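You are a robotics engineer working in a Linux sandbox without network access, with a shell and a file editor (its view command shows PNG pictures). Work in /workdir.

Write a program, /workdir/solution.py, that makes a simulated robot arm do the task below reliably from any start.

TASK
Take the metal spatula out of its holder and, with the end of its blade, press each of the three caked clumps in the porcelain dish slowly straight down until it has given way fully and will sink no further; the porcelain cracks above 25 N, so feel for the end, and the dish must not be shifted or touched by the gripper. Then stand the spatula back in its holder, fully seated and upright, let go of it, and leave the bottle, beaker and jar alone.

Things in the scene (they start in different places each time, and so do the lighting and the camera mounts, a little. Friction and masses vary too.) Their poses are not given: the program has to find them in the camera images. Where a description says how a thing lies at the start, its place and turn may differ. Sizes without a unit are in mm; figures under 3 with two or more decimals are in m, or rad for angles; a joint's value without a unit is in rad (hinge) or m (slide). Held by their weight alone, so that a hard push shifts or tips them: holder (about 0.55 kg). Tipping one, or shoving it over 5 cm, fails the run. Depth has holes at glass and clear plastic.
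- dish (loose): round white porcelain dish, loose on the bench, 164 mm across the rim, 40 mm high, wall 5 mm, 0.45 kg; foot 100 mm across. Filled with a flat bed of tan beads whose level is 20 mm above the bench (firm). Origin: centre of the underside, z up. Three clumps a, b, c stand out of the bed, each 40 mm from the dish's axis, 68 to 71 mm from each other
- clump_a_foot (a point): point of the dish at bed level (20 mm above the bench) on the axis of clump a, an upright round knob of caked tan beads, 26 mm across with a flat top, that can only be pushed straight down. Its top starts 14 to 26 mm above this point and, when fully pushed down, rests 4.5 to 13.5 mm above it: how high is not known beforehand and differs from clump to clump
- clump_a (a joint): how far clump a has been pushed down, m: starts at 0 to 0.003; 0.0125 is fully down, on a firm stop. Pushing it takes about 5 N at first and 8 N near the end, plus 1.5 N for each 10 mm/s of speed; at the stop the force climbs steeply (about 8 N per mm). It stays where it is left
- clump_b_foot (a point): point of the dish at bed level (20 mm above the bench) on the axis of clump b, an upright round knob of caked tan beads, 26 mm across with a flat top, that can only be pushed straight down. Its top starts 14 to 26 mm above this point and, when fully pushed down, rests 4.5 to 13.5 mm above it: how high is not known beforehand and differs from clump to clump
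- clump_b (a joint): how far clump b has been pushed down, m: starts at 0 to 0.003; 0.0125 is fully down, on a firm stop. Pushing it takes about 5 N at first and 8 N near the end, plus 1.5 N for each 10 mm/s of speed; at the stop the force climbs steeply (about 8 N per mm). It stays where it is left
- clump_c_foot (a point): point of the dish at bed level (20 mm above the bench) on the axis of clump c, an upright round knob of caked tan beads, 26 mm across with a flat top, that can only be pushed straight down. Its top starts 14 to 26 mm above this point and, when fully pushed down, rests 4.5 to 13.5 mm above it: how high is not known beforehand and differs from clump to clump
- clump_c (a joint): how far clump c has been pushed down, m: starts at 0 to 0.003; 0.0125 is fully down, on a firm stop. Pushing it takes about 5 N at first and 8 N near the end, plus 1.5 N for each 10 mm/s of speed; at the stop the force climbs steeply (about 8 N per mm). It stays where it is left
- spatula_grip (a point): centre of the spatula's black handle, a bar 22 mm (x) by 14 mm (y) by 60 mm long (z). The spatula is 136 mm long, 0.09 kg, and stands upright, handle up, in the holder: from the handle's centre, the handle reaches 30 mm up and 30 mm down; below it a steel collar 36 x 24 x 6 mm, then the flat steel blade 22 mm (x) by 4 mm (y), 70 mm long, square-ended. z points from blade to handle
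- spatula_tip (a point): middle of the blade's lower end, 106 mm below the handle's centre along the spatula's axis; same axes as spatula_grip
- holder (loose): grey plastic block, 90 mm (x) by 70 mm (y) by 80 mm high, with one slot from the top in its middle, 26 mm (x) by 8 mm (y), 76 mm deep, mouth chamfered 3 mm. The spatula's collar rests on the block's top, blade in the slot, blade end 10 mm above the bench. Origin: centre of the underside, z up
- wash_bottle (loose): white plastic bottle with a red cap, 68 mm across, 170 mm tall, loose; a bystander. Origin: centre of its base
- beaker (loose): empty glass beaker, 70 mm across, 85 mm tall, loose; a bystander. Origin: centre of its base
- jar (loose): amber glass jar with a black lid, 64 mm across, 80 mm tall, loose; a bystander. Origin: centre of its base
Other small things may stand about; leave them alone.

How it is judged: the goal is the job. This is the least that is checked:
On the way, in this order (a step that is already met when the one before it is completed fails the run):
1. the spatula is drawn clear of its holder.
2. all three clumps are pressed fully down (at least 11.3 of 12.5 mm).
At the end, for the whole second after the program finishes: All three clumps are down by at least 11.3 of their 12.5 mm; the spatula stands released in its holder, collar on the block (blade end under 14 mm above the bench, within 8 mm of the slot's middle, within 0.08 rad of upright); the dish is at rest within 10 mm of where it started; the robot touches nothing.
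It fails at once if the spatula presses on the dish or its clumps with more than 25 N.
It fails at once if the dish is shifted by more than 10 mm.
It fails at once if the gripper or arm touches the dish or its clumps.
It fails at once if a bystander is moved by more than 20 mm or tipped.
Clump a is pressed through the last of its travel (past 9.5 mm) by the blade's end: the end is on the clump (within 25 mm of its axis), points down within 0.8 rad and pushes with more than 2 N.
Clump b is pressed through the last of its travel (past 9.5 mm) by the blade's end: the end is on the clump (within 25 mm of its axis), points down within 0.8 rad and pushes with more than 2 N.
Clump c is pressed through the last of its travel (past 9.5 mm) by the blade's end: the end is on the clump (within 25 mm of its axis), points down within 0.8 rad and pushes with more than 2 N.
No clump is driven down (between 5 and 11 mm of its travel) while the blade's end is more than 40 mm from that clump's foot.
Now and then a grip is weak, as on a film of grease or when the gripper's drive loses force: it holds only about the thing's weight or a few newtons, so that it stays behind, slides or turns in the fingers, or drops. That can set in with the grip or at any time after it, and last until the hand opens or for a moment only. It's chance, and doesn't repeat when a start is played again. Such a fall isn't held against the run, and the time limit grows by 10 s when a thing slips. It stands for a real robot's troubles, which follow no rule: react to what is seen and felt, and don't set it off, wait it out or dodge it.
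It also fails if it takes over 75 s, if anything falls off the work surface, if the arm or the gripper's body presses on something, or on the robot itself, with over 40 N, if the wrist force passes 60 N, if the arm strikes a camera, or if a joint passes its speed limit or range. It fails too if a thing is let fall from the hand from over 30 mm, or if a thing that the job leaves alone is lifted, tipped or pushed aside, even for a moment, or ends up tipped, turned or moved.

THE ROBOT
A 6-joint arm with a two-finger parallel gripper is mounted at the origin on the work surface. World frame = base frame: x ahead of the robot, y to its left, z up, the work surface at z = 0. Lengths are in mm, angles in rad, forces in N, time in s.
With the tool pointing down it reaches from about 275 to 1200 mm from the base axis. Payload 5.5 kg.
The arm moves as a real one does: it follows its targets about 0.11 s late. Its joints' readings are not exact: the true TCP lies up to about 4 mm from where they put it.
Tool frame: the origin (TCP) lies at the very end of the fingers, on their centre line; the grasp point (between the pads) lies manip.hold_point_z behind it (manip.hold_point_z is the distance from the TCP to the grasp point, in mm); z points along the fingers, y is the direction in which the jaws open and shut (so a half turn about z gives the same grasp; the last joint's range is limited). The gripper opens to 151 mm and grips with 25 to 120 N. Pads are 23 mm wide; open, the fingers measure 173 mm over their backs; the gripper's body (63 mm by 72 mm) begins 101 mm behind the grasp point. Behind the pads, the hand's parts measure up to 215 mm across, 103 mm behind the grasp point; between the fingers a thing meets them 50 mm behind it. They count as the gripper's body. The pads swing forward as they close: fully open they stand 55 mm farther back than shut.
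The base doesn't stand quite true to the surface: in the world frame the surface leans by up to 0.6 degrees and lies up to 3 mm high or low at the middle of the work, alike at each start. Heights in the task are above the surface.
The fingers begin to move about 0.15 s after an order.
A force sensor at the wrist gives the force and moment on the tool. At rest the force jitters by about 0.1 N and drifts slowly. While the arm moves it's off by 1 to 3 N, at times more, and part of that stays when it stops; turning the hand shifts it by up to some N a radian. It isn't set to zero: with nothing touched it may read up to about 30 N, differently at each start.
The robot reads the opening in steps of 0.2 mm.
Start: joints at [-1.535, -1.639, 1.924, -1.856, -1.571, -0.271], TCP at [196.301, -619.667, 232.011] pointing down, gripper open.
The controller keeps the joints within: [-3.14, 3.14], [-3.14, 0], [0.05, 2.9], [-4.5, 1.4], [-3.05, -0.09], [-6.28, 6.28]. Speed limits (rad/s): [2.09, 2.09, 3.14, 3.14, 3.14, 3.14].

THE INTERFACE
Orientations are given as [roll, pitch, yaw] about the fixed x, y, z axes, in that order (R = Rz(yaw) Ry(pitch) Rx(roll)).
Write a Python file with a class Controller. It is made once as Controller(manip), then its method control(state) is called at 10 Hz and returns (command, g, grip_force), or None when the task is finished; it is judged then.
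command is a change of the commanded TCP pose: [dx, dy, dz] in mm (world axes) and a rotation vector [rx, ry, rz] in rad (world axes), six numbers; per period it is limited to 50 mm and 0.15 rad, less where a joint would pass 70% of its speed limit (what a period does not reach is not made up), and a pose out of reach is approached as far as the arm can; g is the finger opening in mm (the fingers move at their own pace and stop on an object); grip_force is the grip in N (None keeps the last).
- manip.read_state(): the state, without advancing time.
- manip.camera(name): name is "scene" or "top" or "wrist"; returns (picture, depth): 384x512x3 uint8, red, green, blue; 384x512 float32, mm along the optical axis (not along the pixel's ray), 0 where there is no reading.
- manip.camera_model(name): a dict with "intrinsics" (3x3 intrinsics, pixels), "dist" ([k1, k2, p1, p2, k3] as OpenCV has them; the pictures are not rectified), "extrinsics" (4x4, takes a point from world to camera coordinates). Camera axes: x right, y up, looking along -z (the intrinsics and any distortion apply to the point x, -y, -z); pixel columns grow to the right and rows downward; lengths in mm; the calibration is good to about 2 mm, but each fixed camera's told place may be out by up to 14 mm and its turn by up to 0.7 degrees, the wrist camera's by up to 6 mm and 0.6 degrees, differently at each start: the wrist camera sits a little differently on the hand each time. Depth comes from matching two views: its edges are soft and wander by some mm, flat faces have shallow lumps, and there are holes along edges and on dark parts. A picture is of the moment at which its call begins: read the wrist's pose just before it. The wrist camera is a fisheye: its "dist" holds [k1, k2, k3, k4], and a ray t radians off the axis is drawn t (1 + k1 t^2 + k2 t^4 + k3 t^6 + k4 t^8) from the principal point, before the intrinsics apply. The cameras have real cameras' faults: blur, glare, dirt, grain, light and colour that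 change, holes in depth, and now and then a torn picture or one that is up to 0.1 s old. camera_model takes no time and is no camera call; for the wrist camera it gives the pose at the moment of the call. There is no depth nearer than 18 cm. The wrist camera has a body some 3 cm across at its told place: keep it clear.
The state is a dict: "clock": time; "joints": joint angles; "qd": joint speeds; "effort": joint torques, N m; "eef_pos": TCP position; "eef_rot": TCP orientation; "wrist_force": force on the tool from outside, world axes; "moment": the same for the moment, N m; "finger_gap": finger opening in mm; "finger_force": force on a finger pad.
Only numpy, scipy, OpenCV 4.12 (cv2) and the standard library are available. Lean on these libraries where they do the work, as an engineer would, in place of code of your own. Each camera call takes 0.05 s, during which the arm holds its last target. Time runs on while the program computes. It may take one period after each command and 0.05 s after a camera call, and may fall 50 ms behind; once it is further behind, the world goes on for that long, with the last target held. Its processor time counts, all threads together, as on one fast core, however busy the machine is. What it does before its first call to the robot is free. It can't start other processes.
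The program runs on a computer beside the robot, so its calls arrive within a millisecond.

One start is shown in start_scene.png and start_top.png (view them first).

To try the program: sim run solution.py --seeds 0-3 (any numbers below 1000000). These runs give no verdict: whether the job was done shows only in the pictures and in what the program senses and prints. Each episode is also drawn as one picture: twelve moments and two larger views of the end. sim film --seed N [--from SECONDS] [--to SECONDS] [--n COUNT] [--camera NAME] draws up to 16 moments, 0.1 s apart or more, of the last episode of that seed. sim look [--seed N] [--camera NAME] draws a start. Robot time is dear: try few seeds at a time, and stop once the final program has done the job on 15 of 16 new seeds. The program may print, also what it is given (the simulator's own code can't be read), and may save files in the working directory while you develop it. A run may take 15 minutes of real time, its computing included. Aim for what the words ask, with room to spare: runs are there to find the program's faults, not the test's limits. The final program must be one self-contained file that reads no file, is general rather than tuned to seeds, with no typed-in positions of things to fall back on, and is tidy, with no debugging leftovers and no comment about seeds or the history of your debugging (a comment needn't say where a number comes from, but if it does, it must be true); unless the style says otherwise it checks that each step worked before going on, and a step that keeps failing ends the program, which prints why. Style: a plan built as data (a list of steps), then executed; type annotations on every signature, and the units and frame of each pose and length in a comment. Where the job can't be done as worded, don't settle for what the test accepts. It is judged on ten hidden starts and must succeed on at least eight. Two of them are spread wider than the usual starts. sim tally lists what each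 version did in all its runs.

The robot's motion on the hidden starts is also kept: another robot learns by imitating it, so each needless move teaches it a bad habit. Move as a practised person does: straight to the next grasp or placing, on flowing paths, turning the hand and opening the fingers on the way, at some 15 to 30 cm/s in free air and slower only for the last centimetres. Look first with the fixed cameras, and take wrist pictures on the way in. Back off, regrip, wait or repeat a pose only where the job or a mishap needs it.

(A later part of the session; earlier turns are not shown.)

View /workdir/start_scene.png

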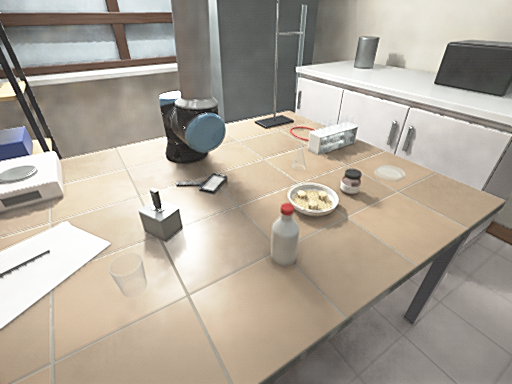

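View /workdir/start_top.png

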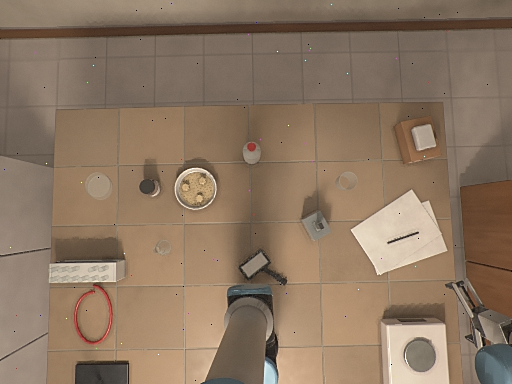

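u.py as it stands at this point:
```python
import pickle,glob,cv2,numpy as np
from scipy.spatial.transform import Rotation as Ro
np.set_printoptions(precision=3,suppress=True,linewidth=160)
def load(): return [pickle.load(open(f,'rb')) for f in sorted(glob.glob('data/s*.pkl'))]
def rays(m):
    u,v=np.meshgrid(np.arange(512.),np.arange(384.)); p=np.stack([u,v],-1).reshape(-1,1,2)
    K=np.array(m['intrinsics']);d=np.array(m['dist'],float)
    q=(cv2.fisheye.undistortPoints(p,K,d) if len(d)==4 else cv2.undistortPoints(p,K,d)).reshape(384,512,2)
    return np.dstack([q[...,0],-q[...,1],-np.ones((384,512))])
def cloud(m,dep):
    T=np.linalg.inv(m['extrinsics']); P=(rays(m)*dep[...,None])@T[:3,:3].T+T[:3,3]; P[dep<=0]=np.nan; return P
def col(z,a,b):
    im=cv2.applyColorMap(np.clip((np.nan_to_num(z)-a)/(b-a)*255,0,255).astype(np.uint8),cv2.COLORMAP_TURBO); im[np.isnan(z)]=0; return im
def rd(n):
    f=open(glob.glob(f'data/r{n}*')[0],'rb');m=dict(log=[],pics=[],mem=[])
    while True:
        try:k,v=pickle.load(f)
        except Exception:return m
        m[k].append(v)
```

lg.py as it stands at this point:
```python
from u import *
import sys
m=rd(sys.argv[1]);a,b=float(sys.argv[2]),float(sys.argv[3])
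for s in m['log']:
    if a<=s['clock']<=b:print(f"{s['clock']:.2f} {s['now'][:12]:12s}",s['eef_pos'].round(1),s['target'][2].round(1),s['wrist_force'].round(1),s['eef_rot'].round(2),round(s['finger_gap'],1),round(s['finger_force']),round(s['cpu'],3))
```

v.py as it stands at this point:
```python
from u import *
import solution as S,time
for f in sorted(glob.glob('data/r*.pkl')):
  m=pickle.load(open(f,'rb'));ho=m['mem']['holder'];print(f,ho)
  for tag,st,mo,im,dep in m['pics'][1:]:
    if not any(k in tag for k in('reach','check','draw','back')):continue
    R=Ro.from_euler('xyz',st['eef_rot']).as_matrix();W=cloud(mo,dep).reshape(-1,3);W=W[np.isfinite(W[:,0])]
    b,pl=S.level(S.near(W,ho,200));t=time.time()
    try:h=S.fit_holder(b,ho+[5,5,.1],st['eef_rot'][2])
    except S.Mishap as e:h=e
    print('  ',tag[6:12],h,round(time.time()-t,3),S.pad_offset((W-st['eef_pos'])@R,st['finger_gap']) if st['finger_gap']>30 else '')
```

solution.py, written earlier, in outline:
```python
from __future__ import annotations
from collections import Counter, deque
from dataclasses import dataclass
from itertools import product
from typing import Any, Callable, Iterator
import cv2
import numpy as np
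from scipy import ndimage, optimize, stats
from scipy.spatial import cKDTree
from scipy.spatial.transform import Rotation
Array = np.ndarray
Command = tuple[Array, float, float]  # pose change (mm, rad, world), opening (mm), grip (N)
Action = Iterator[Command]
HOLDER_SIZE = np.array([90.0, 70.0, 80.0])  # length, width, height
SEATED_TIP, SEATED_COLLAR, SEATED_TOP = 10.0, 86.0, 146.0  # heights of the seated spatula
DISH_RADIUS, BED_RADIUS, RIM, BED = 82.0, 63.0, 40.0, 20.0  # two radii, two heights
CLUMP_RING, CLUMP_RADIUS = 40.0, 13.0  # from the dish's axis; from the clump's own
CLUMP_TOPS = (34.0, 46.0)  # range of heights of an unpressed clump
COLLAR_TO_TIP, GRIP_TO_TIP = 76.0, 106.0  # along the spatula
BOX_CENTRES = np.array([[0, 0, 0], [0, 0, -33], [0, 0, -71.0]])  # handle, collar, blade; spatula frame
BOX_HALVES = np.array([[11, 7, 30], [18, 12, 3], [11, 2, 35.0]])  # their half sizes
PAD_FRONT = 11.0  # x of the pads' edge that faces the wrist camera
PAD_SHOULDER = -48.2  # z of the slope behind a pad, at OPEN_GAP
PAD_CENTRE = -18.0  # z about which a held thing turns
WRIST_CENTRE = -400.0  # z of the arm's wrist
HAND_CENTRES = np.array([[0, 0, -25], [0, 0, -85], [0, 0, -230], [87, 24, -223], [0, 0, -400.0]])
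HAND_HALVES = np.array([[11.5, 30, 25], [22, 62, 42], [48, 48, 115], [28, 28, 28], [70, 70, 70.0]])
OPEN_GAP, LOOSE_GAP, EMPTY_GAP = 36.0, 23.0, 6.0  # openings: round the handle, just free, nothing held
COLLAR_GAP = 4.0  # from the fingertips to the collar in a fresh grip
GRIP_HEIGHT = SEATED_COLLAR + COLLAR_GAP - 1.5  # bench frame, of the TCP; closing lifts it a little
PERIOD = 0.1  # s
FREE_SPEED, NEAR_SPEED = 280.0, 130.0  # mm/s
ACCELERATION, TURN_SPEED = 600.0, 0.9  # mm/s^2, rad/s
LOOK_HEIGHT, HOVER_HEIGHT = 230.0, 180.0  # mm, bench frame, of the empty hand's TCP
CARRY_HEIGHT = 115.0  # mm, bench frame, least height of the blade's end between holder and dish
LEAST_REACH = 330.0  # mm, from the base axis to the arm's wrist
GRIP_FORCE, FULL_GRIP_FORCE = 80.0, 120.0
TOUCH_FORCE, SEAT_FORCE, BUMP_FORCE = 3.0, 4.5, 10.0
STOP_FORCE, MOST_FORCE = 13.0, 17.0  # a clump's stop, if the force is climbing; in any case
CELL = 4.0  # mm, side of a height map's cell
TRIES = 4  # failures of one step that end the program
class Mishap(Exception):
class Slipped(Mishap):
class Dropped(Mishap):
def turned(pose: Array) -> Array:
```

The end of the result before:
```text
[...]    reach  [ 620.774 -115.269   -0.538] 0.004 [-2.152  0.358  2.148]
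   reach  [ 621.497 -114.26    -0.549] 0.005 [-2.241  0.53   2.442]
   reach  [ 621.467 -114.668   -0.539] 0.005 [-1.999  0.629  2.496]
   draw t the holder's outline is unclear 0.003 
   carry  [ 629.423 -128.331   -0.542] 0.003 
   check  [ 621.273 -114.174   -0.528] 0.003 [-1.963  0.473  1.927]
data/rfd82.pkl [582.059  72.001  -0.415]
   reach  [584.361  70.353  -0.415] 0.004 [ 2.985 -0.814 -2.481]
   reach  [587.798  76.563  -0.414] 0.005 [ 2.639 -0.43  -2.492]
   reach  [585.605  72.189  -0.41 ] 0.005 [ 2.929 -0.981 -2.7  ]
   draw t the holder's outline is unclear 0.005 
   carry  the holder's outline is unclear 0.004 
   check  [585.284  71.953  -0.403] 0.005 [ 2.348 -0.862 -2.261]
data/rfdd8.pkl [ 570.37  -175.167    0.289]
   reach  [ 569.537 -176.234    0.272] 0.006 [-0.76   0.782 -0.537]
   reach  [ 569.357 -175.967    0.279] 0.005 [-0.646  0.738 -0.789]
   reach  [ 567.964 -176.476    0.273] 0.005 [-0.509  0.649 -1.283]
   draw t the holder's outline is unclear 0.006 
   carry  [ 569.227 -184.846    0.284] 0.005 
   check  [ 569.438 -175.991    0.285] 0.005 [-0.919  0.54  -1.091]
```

```bash
cd /workdir; mv data/r* old/; cat solution.py tail.py > dev.py; sim run dev.py --seeds 4-9 | grep -v drawn
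cat > mk.sh <<'E'
# usage: mk.sh step-name tick
cat solution.py tail.py > drop.py
cat >> drop.py <<F
def inject(s,r):
    if s._inj==0 and s.step.name.startswith('$1') and s._n==$2: s._inj=1
    if 1<=s._inj<=4:
        s._inj+=1;return r[0],24.0,r[2]
    return r
F
E
sh mk.sh "carry it to" 6; sim run drop.py --seeds 3
```

```text
seed 4: ran (25.0 s)
  peaks (forces smoothed over 0.04 s; joint_speed as a share of its limit): {'wrist_N': 14.35, 'joint_speed': 0.24}
  printed:
    /workdir/data/r1e4c.pkl
      holder True [ 558.89 -239.4    -0.38] 0.3 [ 550.61 -242.19  218.21] [array([ 3.16, -1.09,  5.94])]
      holder True [ 559.19 -239.24   -0.38] 0.3 [ 555.43 -239.05  193.16] [array([ 2.99, -1.02,  6.32])]
      dish [579.86 215.11  -0.32] [579.6  210.32  -0.32] [40.48 43.33 38.87] -2.3
      holder True [ 558.89 -239.93   -0.37] 1.0 [ 559.31 -239.37  174.67] [array([ 3.23, -1.05,  6.83])]
    Done: the three clumps are down and the spatula stands in its holder.
    maxcpu 0.044 touch [39.69 42.59 38.1 ] end [26.46 30.34 26.32]
seed 5: ran (25.26 s, 0.06 s of it while the program computed)
  peaks (forces smoothed over 0.04 s; joint_speed as a share of its limit): {'wrist_N': 15.98, 'joint_speed': 0.35}
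  printed:
    /workdir/data/raea2.pkl
      holder True [494.37 156.18  -0.58] -2.2 [493.3  159.77 217.28] [array([5.99, 0.6 , 6.77])]
      holder True [494.94 156.21  -0.55] -2.2 [494.56 158.78 190.5 ] [array([6.05, 0.8 , 7.74])]
      slip draw the spatula -2.5 Hold(tip=array([ 0.  ,  0.  , 77.54]), turn=0.0)
      dish [ 429.84 -272.27    0.06] [ 428.84 -267.23    0.02] [41.84 38.7  42.67] 1.9
      holder True [495.1  156.62  -0.55] -1.6 [495.07 156.22 171.98] [array([6.  , 0.55, 5.38])]
    Done: the three clumps are down and the spatula stands in its holder.
    maxcpu 0.061 touch [41.16 37.03 41.96] end [30.24 24.5  30.13]
seed 6: ran (25.2 s)
  peaks (forces smoothed over 0.04 s; joint_speed as a share of its limit): {'wrist_N': 15.54, 'joint_speed': 0.26}
  printed:
    /workdir/data/rbb0c.pkl
      holder True [ 573.48 -149.3    -0.2 ] 0.1 [ 574.8  -158.26  215.76] [array([ 2.15,  0.59, -2.64])]
      holder True [ 574.37 -149.32   -0.2 ] 0.3 [ 574.78 -151.    186.64] [array([ 2.15,  1.  , -2.96])]
      dish [473.94 248.45   0.91] [479.79 246.5    0.95] [36.34 42.   40.88] -2.2
      holder True [ 574.51 -148.52   -0.19] 0.4 [ 574.55 -149.42  174.51] [array([ 2.17,  0.78, -2.85])]
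    Done: the three clumps are down and the spatula stands in its holder.
    maxcpu 0.048 touch [34.59 41.08 39.95] end [24.5  29.37 26.38]
seed 7: ran (25.27 s, 0.07 s of it while the program computed)
  peaks (forces smoothed over 0.04 s; joint_speed as a share of its limit): {'wrist_N': 14.78, 'joint_speed': 0.3}
  printed:
    /workdir/data/r0382.pkl
      holder True [588.2  134.23   0.41] -1.4 [589.68 135.33 217.8 ] [array([ 1.83, -2.11,  0.  ])]
      holder True [589.39 134.1    0.4 ] -0.6 [589.39 135.9  192.13] [array([ 2.01, -2.02, -0.09])]
      dish [ 588.34 -108.59    0.2 ] [ 585.09 -101.66    0.2 ] [38.99 40.69 44.62] 1.0
      holder True [589.19 134.12   0.41] -0.7 [589.56 134.14 173.68] [array([ 2.17, -1.99,  0.33])]
    Done: the three clumps are down and the spatula stands in its holder.
    maxcpu 0.059 touch [37.31 38.83 42.95] end [25.52 25.12 29.58]
seed 8: ran (25.66 s, 0.06 s of it while the program computed)
  peaks (forces smoothed over 0.04 s; joint_speed as a share of its limit): {'wrist_N': 15.76, 'joint_speed': 0.3}
  printed:
    /workdir/data/r630a.pkl
      holder True [ 561.62 -131.61   -0.16] -0.4 [ 564.15 -139.86  218.05] [array([ 0.63, -2.48,  0.98])]
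      holder True [ 561.84 -130.28   -0.16] -0.4 [ 563.31 -133.04  192.77] [array([ 0.7 , -2.37,  1.12])]
      slip draw the spatula -1.1 Hold(tip=array([ 0.  ,  0.  , 78.93]), turn=0.0)
      dish [400.24 328.15  -0.41] [400.97 324.96  -0.42] [39.14 39.9  37.18] -2.8
      holder True [ 562.01 -131.05   -0.16] 0.5 [ 561.95 -130.36  173.74] [array([ 0.62, -2.23,  1.45])]
    Done: the three clumps are down and the spatula stands in its holder.
    maxcpu 0.062 touch [38.39 39.07 36.4 ] end [25.53 25.29 24.5 ]
seed 9: ran (15.31 s, 0.06 s of it while the program computed)
  peaks (forces smoothed over 0.04 s; joint_speed as a share of its limit): {'wrist_N': 3.05, 'joint_speed': 0.26}
  printed:
    /workdir/data/r9c43.pkl
      holder False [662.25  83.57   0.52] 0.2 [659.95  79.75 215.83] [array([3.24, 2.12, 0.25])]
      holder False [662.25  83.57   0.52] 0.2 [662.16  83.54 186.7 ] [array([2.88, 2.17, 0.86])]
      holder False [662.25  83.57   0.52] -0.0 [662.25  83.51 180.19] [array([3.05, 2.01, 0.31])]
      holder False [662.25  83.57   0.52] 0.1 [662.27  83.52 180.19] [array([3.2 , 2.06, 0.74])]
      holder False [662.25  83.57   0.52] -0.0 [662.25  83.48 180.19] [array([3.29, 2.12, 0.15])]
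      holder False [662.25  83.57   0.52] -0.2 [662.27  83.51 180.2 ] [array([3.1 , 2.11, 0.26])]
    5.8 s, reach for the spatula: the wrist camera does not make out the holder
      holder False [662.25  83.57   0.52] -0.2 [662.7   83.45 211.85] [array([3.2 , 1.98, 0.42])]
      holder False [662.25  83.57   0.52] -0.1 [662.33  83.49 193.16] [array([ 2.93,  2.08, -0.01])]
      holder False [662.25  83.57   0.52] -0.3 [662.15  83.51 179.92] [array([3.1 , 1.95, 0.67])]
      holder False [662.25  83.57   0.52] -0.1 [662.2   83.5  179.84] [array([3.21, 2.17, 0.43])]
      holder False [662.25  83.57   0.52] -0.0 [662.23  83.53 179.9 ] [array([3.11, 2.16, 0.74])]
      holder False [662.25  83.57   0.52] -0.0 [662.28  83.51 179.92] [array([2.91, 1.86, 0.57])]
    8.4 s, reach for the spatula: the wrist camera does not make out the holder
      holder False [662.25  83.57   0.52] 1.7 [662.73  83.47 209.3 ] [array([3.19, 2.2 , 0.32])]
      holder False [662.25  83.57   0.52] -0.0 [662.2   83.54 186.52] [array([3.16, 2.24, 0.61])]
      holder False [662.25  83.57   0.52] -0.1 [662.21  83.49 179.95] [array([3.22, 1.97, 0.28])]
      holder False [662.25  83.57   0.52] -0.0 [662.25  83.5  180.  ] [array([3.02, 2.28, 0.75])]
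      holder False [662.25  83.57   0.52] 0.0 [662.25  83.49 179.99] [array([3.42, 2.06, 0.75])]
      holder False [662.25  83.57   0.52] -0.0 [662.26  83.5  180.  ] [array([3.14, 2.09, 0.6 ])]
    11.1 s, reach for the spatula: the wrist camera does not make out the holder
      holder False [662.25  83.57   0.52] -0.1 [662.73  83.46 209.54] [array([3.43, 2.04, 0.37])]
      holder False [662.25  83.57   0.52] 0.7 [662.15  83.52 187.13] [array([3.17, 2.27, 0.48])]
      holder False [662.25  83.57   0.52] 0.0 [662.23  83.53 180.69] [array([3.33, 1.91, 0.03])]
      holder False [662.25  83.57   0.52] -0.0 [662.23  83.56 180.71] [array([3.16, 2.03, 0.83])]
      holder False [662.25  83.57   0.52] -0.0 [662.22  83.49 180.69] [array([3.13, 2.08, 0.41])]
      holder False [662.25  83.57   0.52] -0.1 [662.26  83.51 180.7 ] [array([3.18, 1.91, 0.06])]
    13.7 s, reach for the spatula: the wrist camera does not make out the holder
    Stopped: 'reach for the spatula' failed 4 times.
    maxcpu 0.056 touch [-inf -inf -inf] end [46. 46. 46.]
6 run
seed 3: ran (53.29 s, 0.64 s of it while the program computed)
  peaks (forces smoothed over 0.04 s; joint_speed as a share of its limit): {'wrist_N': 9.7, 'joint_speed': 0.42}
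  printed:
    /workdir/data/r1f1a.pkl
      holder True [581.75  72.27  -0.42] -1.3 [583.92  62.   217.85] [array([ 3.  , -0.83, -2.37])]
      holder True [582.35  72.55  -0.42] -1.3 [583.17  70.24 192.17] [array([ 2.93, -0.7 , -1.96])]
      WEAK 7.0 carry it to the dish 0
      slip carry it to the dish 0.0 Hold(tip=array([ 0.  ,  0.  , 80.36]), turn=0.0)
      dish [ 524.52 -103.12    0.54] [ 522.01 -100.6     0.53] [40.65 46.   40.74] -0.7
    7.5 s, press clump 2: the spatula left the fingers
      holder True [579.49  72.57  -0.42] -0.8 [388.81 -38.35 228.71] [array([ 3.07, -0.73, -1.93])]
      holder True [578.92  69.04  -0.41] -0.6 [ 437.72 -180.16  228.68] [array([ 2.77, -0.7 , -2.01])]
      holder False [578.92  69.04  -0.41] -0.3 [525.83  20.77 228.67] [array([ 2.76, -1.04, -2.5 ])]
      fallen [ 482.01 -138.69   42.18] [-0.59 -0.78  0.19] [ 0.04 -0.98  0.19]
      grasp (array([ 485.63, -134.12,   45.19,    3.18,   -0.41,    0.9 ]), np.float64(22.0)) 1.1614998858526278
      fallen [ 477.01 -139.21   42.44] [-0.58 -0.79  0.2 ] [ 0.01 -0.98  0.2 ]
      grasp (array([ 464.89, -155.58,   50.28,    3.15,   -0.58,    0.93]), np.float64(22.0)) 1.1614998858526278
    23.7 s, pick the spatula up: the fingers closed to 12 mm, not on the handle
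      holder True [578.48  73.26  -0.4 ] -0.6 [ 364.31 -112.03  229.34] [array([ 3.03, -0.91, -2.37])]
      fallen [ 478.12 -134.76   42.21] [-0.58 -0.79  0.19] [0.   0.98 0.19]
      grasp (array([ 466.51, -150.65,   50.26,    3.14,   -0.42,    0.94]), np.float64(22.0)) 1.1660959313948638
      fallen [ 477.15 -136.42   42.27] [-0.58 -0.79  0.2 ] [-0.02  0.98  0.2 ]
      grasp (array([ 465.1 , -152.9 ,   50.  ,    3.17,   -0.59,    0.92]), np.float64(22.0)) 1.1660959313948638
    33.1 s, pick the spatula up: the fingers closed to 12 mm, not on the handle
      holder True [578.72  72.61  -0.38] -0.4 [ 364.28 -109.76  229.38] [array([ 3.12, -0.83, -1.97])]
      fallen [ 477.85 -134.53   42.06] [-0.6  -0.78  0.2 ] [0.   0.98 0.2 ]
      grasp (array([ 465.85, -150.09,   50.19,    3.14,   -0.41,    0.92]), np.float64(22.0)) 1.18822619471133
      fallen [ 476.69 -136.21   42.04] [-0.6  -0.77  0.2 ] [-0.02  0.98  0.2 ]
      grasp (array([ 464.18, -152.33,   49.79,    3.16,   -0.58,    0.89]), np.float64(22.0)) 1.18822619471133
    42.6 s, pick the spatula up: the fingers closed to 12 mm, not on the handle
      holder True [579.19  71.58  -0.4 ] -0.3 [ 362.49 -111.5   229.57] [array([ 2.83, -0.82, -2.1 ])]
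      fallen [ 476.49 -134.     42.16] [-0.62 -0.76  0.19] [ 0.03 -0.98  0.19]
      grasp (array([ 464.16, -149.35,   50.22,    3.17,   -0.42,    0.87]), np.float64(22.0)) 1.1698148639255654
      fallen [ 476.17 -135.4    42.33] [-0.6  -0.77  0.2 ] [ 0.02 -0.98  0.2 ]
      grasp (array([ 463.69, -151.5 ,   50.16,    3.17,   -0.58,    0.89]), np.float64(22.0)) 1.1698148639255654
    51.7 s, pick the spatula up: the fingers closed to 12 mm, not on the handle
    Stopped: 'pick the spatula up' failed 4 times.
    maxcpu 0.391 touch [-inf -inf -inf] end [40.65 46.   40.74]
seed 3 drawn, picture: /workdir/pics/film_30_3.png
1 run
```

```bash
cd /workdir; cat > sp.py <<'E'
from u import *
import sys
t=[]
for a in sys.argv[1:]:
  n,ks=a.split(':');m=rd(n);print([(i,p[0][6:16],round(p[1]['clock'],1)) for i,p in enumerate(m['pics'])][:40])
  for k in map(int,ks.split(',')):
    tag,st,mo,im,dep=m['pics'][k];c=np.s_[70:230,160:340]
    t.append(np.vstack([cv2.resize(im[c][...,::-1].copy(),None,fx=3,fy=3,interpolation=cv2.INTER_CUBIC),cv2.resize(col(cloud(mo,dep)[...,2],-5,100)[c],None,fx=3,fy=3,interpolation=0)]))
while len(t)%3:t.append(t[0]*0)
cv2.imwrite('pics/a.png',np.vstack([np.hstack(t[i:i+3]) for i in range(0,len(t),3)]))
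E
python3 sp.py 9c43:2,4 1f1a:7,8,9,10
```

View /workdir/pics/a.png

```text
[(0, 'rvey the b', 0.0), (1, 'reach for ', 3.2), (2, 'reach for ', 3.7), (3, 'reach for ', 4.0), (4, 'reach for ', 4.4), (5, 'reach for ', 4.7), (6, 'reach for ', 5.1), (7, 'reach for ', 5.4), (8, 'reach for ', 5.9), (9, 'reach for ', 6.3), (10, 'reach for ', 6.7), (11, 'reach for ', 7.0), (12, 'reach for ', 7.4), (13, 'reach for ', 7.7), (14, 'reach for ', 8.1), (15, 'reach for ', 8.5), (16, 'reach for ', 9.0), (17, 'reach for ', 9.3), (18, 'reach for ', 9.7), (19, 'reach for ', 10.0), (20, 'reach for ', 10.4), (21, 'reach for ', 10.7), (22, 'reach for ', 11.2), (23, 'reach for ', 11.6), (24, 'reach for ', 12.0), (25, 'reach for ', 12.3), (26, 'reach for ', 12.7), (27, 'reach for ', 13.0), (28, 'reach for ', 13.4)]
[(0, 'rvey the b', 0.0), (1, 'reach for ', 3.0), (2, 'reach for ', 3.5), (3, 'reach for ', 3.8), (4, 'draw the s', 6.1), (5, 'carry it t', 6.8), (6, 'carry it t', 7.3), (7, 'look for t', 9.6), (8, 'look for t', 12.1), (9, 'look for t', 16.3), (10, 'pick the s', 20.7), (11, 'look for t', 27.2), (12, 'pick the s', 30.0), (13, 'look for t', 36.6), (14, 'pick the s', 39.5), (15, 'look for t', 46.0), (16, 'pick the s', 48.7)]
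```

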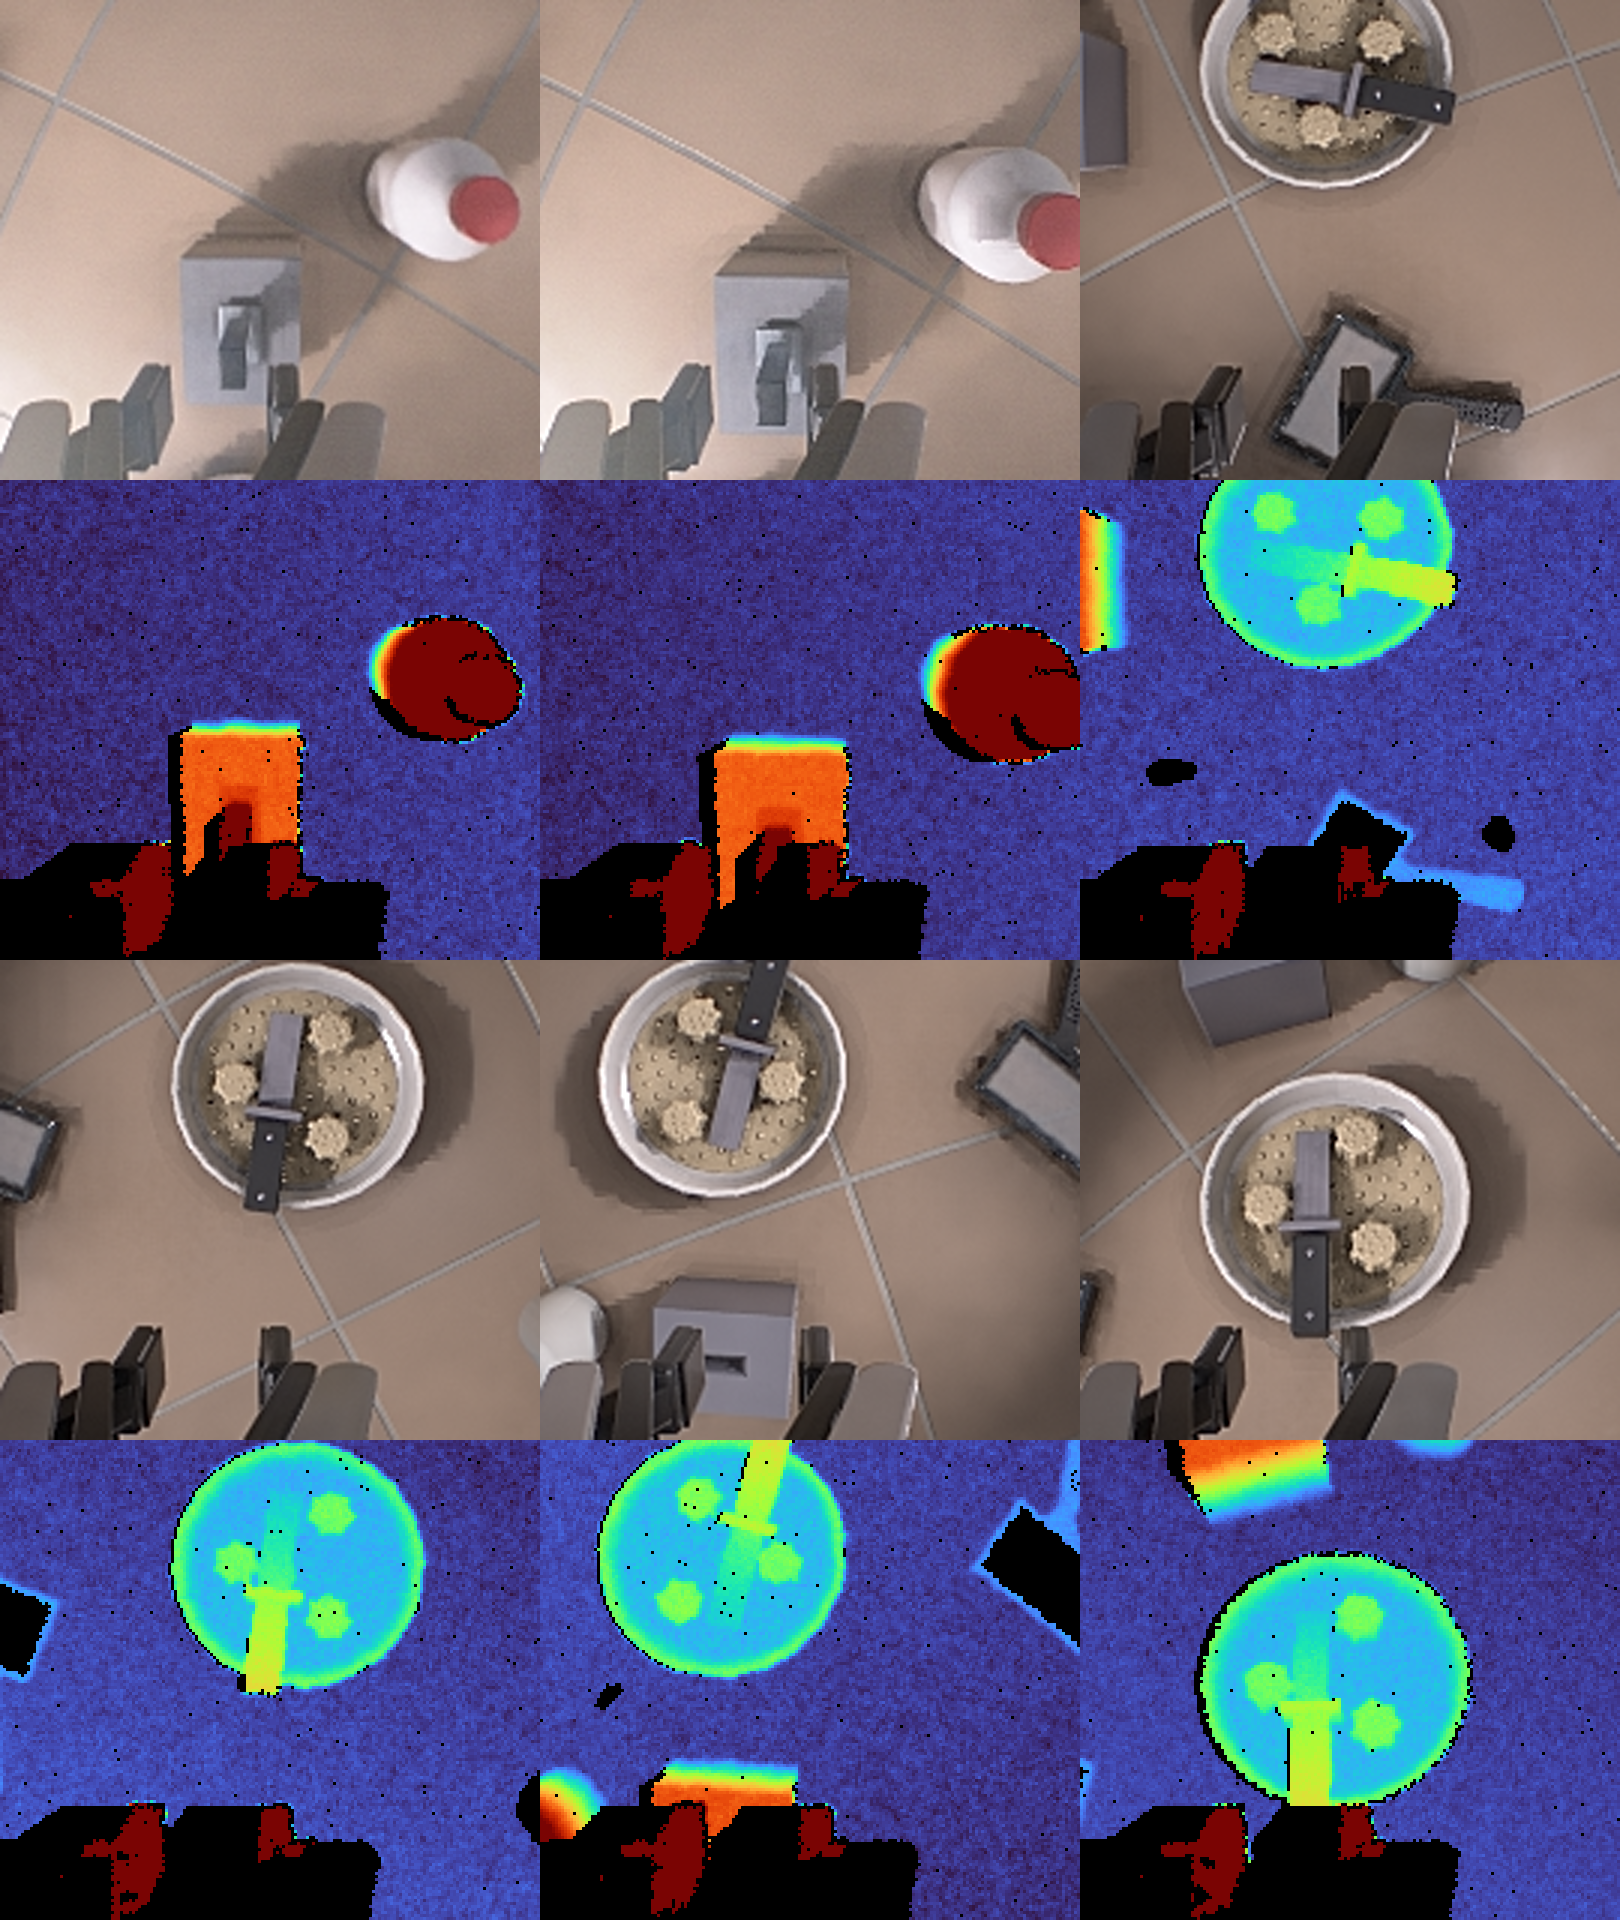

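```bash
cd /workdir; python3 lg.py 1f1a 22.4 24.4; cat > v.py <<'E'
from u import *
import solution as S,time
m=rd('1f1a');mem=m['mem'][-1]
c=S.Controller.__new__(S.Controller);c.__dict__.update(mem);off=np.median(c.pad_offsets,0);t=[]
for k in (7,8,9,10):
    tag,st,mo,im,dep=m['pics'][k];R=Ro.from_euler('xyz',st['eef_rot']).as_matrix();W=cloud(mo,dep).reshape(-1,3);W=W[np.isfinite(W[:,0])]-R@off
    b,pl=S.level(S.near(W,c.dish,330));s=c.strays(b);print(k,len(s),S.fit_dish(b,c.dish),c.dish)
    im=np.zeros((600,600,3),np.uint8)
    for x,y,z in s:cv2.circle(im,(int(300-(y-c.dish[1])*1.3),int(300-(x-c.dish[0])*1.3)),1,(255,int(min(z*4,255)),0),-1)
    t.append(im)
    try:print(S.spot_spatula(s))
    except S.Mishap as e:print(e)
cv2.imwrite('pics/a.png',np.vstack([np.hstack(t[:2]),np.hstack(t[2:])]))
E
python3 v.py; sim film --seed 3 --from 22.6 --to 24 --n 8 --camera wrist
```

View /workdir/pics/a.png

```text
22.48 pick the spa [ 461.3 -160.1   58.1] 54.7 [ 0.6 -0.2  0.2] [-3.13 -0.58  0.93] 36.1 0 0.0
22.58 pick the spa [ 462.1 -159.    56. ] 53.5 [ 1.1 -0.6  0. ] [-3.13 -0.58  0.93] 36.1 0 0.0
22.68 pick the spa [ 462.7 -158.4   54.8] 52.3 [ 0.9 -0.7  0.4] [-3.13 -0.58  0.93] 36.1 0 0.0
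22.78 pick the spa [ 463.2 -157.8   53.6] 51.1 [ 1.3 -0.4  0. ] [-3.13 -0.58  0.93] 36.1 0 0.0
22.88 pick the spa [ 463.7 -157.2   52.4] 49.9 [ 0.8 -0.4 -0. ] [-3.13 -0.58  0.93] 36.1 0 0.0
22.98 pick the spa [ 464.1 -156.6   51.2] 49.3 [ 1.5 -0.3 -0. ] [-3.13 -0.58  0.93] 36.1 0 0.0
23.08 pick the spa [ 464.6 -156.    50.1] 49.3 [ 1.1 -0.2 -0.1] [-3.13 -0.58  0.93] 36.1 0 0.001
23.18 pick the spa [ 464.8 -155.7   49.5] 49.3 [ 1.2 -0.3  0.4] [-3.13 -0.58  0.93] 36.1 0 0.0
23.28 pick the spa [ 464.8 -155.5   49.3] 49.3 [ 1.2 -0.3 -0.1] [-3.13 -0.58  0.93] 36.1 0 0.0
23.38 pick the spa [ 464.9 -155.6   49.3] 49.3 [ 1.3 -0.3 -0.1] [-3.13 -0.58  0.93] 29.6 0 0.0
23.48 pick the spa [ 465.  -155.7   49.4] 49.3 [1.3 0.4 7.9] [-3.13 -0.58  0.93] 15.3 64 0.0
23.58 pick the spa [ 465.2 -155.7   49.6] 49.3 [2.4 0.8 6.1] [-3.13 -0.58  0.93] 12.2 85 0.0
23.68 look for the [ 465.2 -155.8   49.7] 49.3 [2.3 0.5 6.3] [-3.14 -0.58  0.93] 12.2 85 0.002
23.78 look for the [ 465.  -155.7   49.4] 49.3 [ 1.6 -0.1  0.7] [-3.13 -0.58  0.93] 20.3 12 0.0
23.88 look for the [ 464.9 -155.7   49.4] 51.4 [ 0.9 -0.1  0. ] [-3.13 -0.58  0.93] 26.8 0 0.002
23.98 look for the [ 464.8 -155.5   49.6] 60.0 [ 1.  -0.5 -0.3] [-3.13 -0.58  0.93] 35.9 0 0.0
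24.08 look for the [ 464.7 -155.4   52.3] 77.2 [ 1.4  0.3 -1.4] [-3.13 -0.58  0.93] 36.1 0 0.001
24.18 look for the [ 464.7 -155.3   60.9] 100.7 [ 1.1  0.  -2. ] [-3.13 -0.58  0.93] 36.1 0 0.0
24.28 look for the [ 464.8 -155.4   77. ] 126.5 [ 1.5 -0.  -1.5] [-3.13 -0.58  0.93] 36.1 0 0.0
24.38 look for the [ 464.9 -155.7   99.2] 152.2 [ 0.9  0.3 -0.6] [-3.13 -0.58  0.93] 36.1 0 0.0
7 1603 [522.302 -99.856   0.544] [ 522.006 -100.602    0.531]
the spatula is not in view
8 1924 [ 520.961 -103.28     0.537] [ 522.006 -100.602    0.531]
the spatula is not in view
9 1717 [ 526.042 -101.346    0.524] [ 522.006 -100.602    0.531]
Placement(centre=array([ 481.943, -138.652,   42.177]), axes=array([[-0.797, -0.143, -0.587],
       [ 0.603, -0.137, -0.786],
       [ 0.032, -0.98 ,  0.196]]))
10 1505 [ 521.314 -102.378    0.549] [ 522.006 -100.602    0.531]
the spatula is not in view
picture: /workdir/pics/part_1_3.png
```

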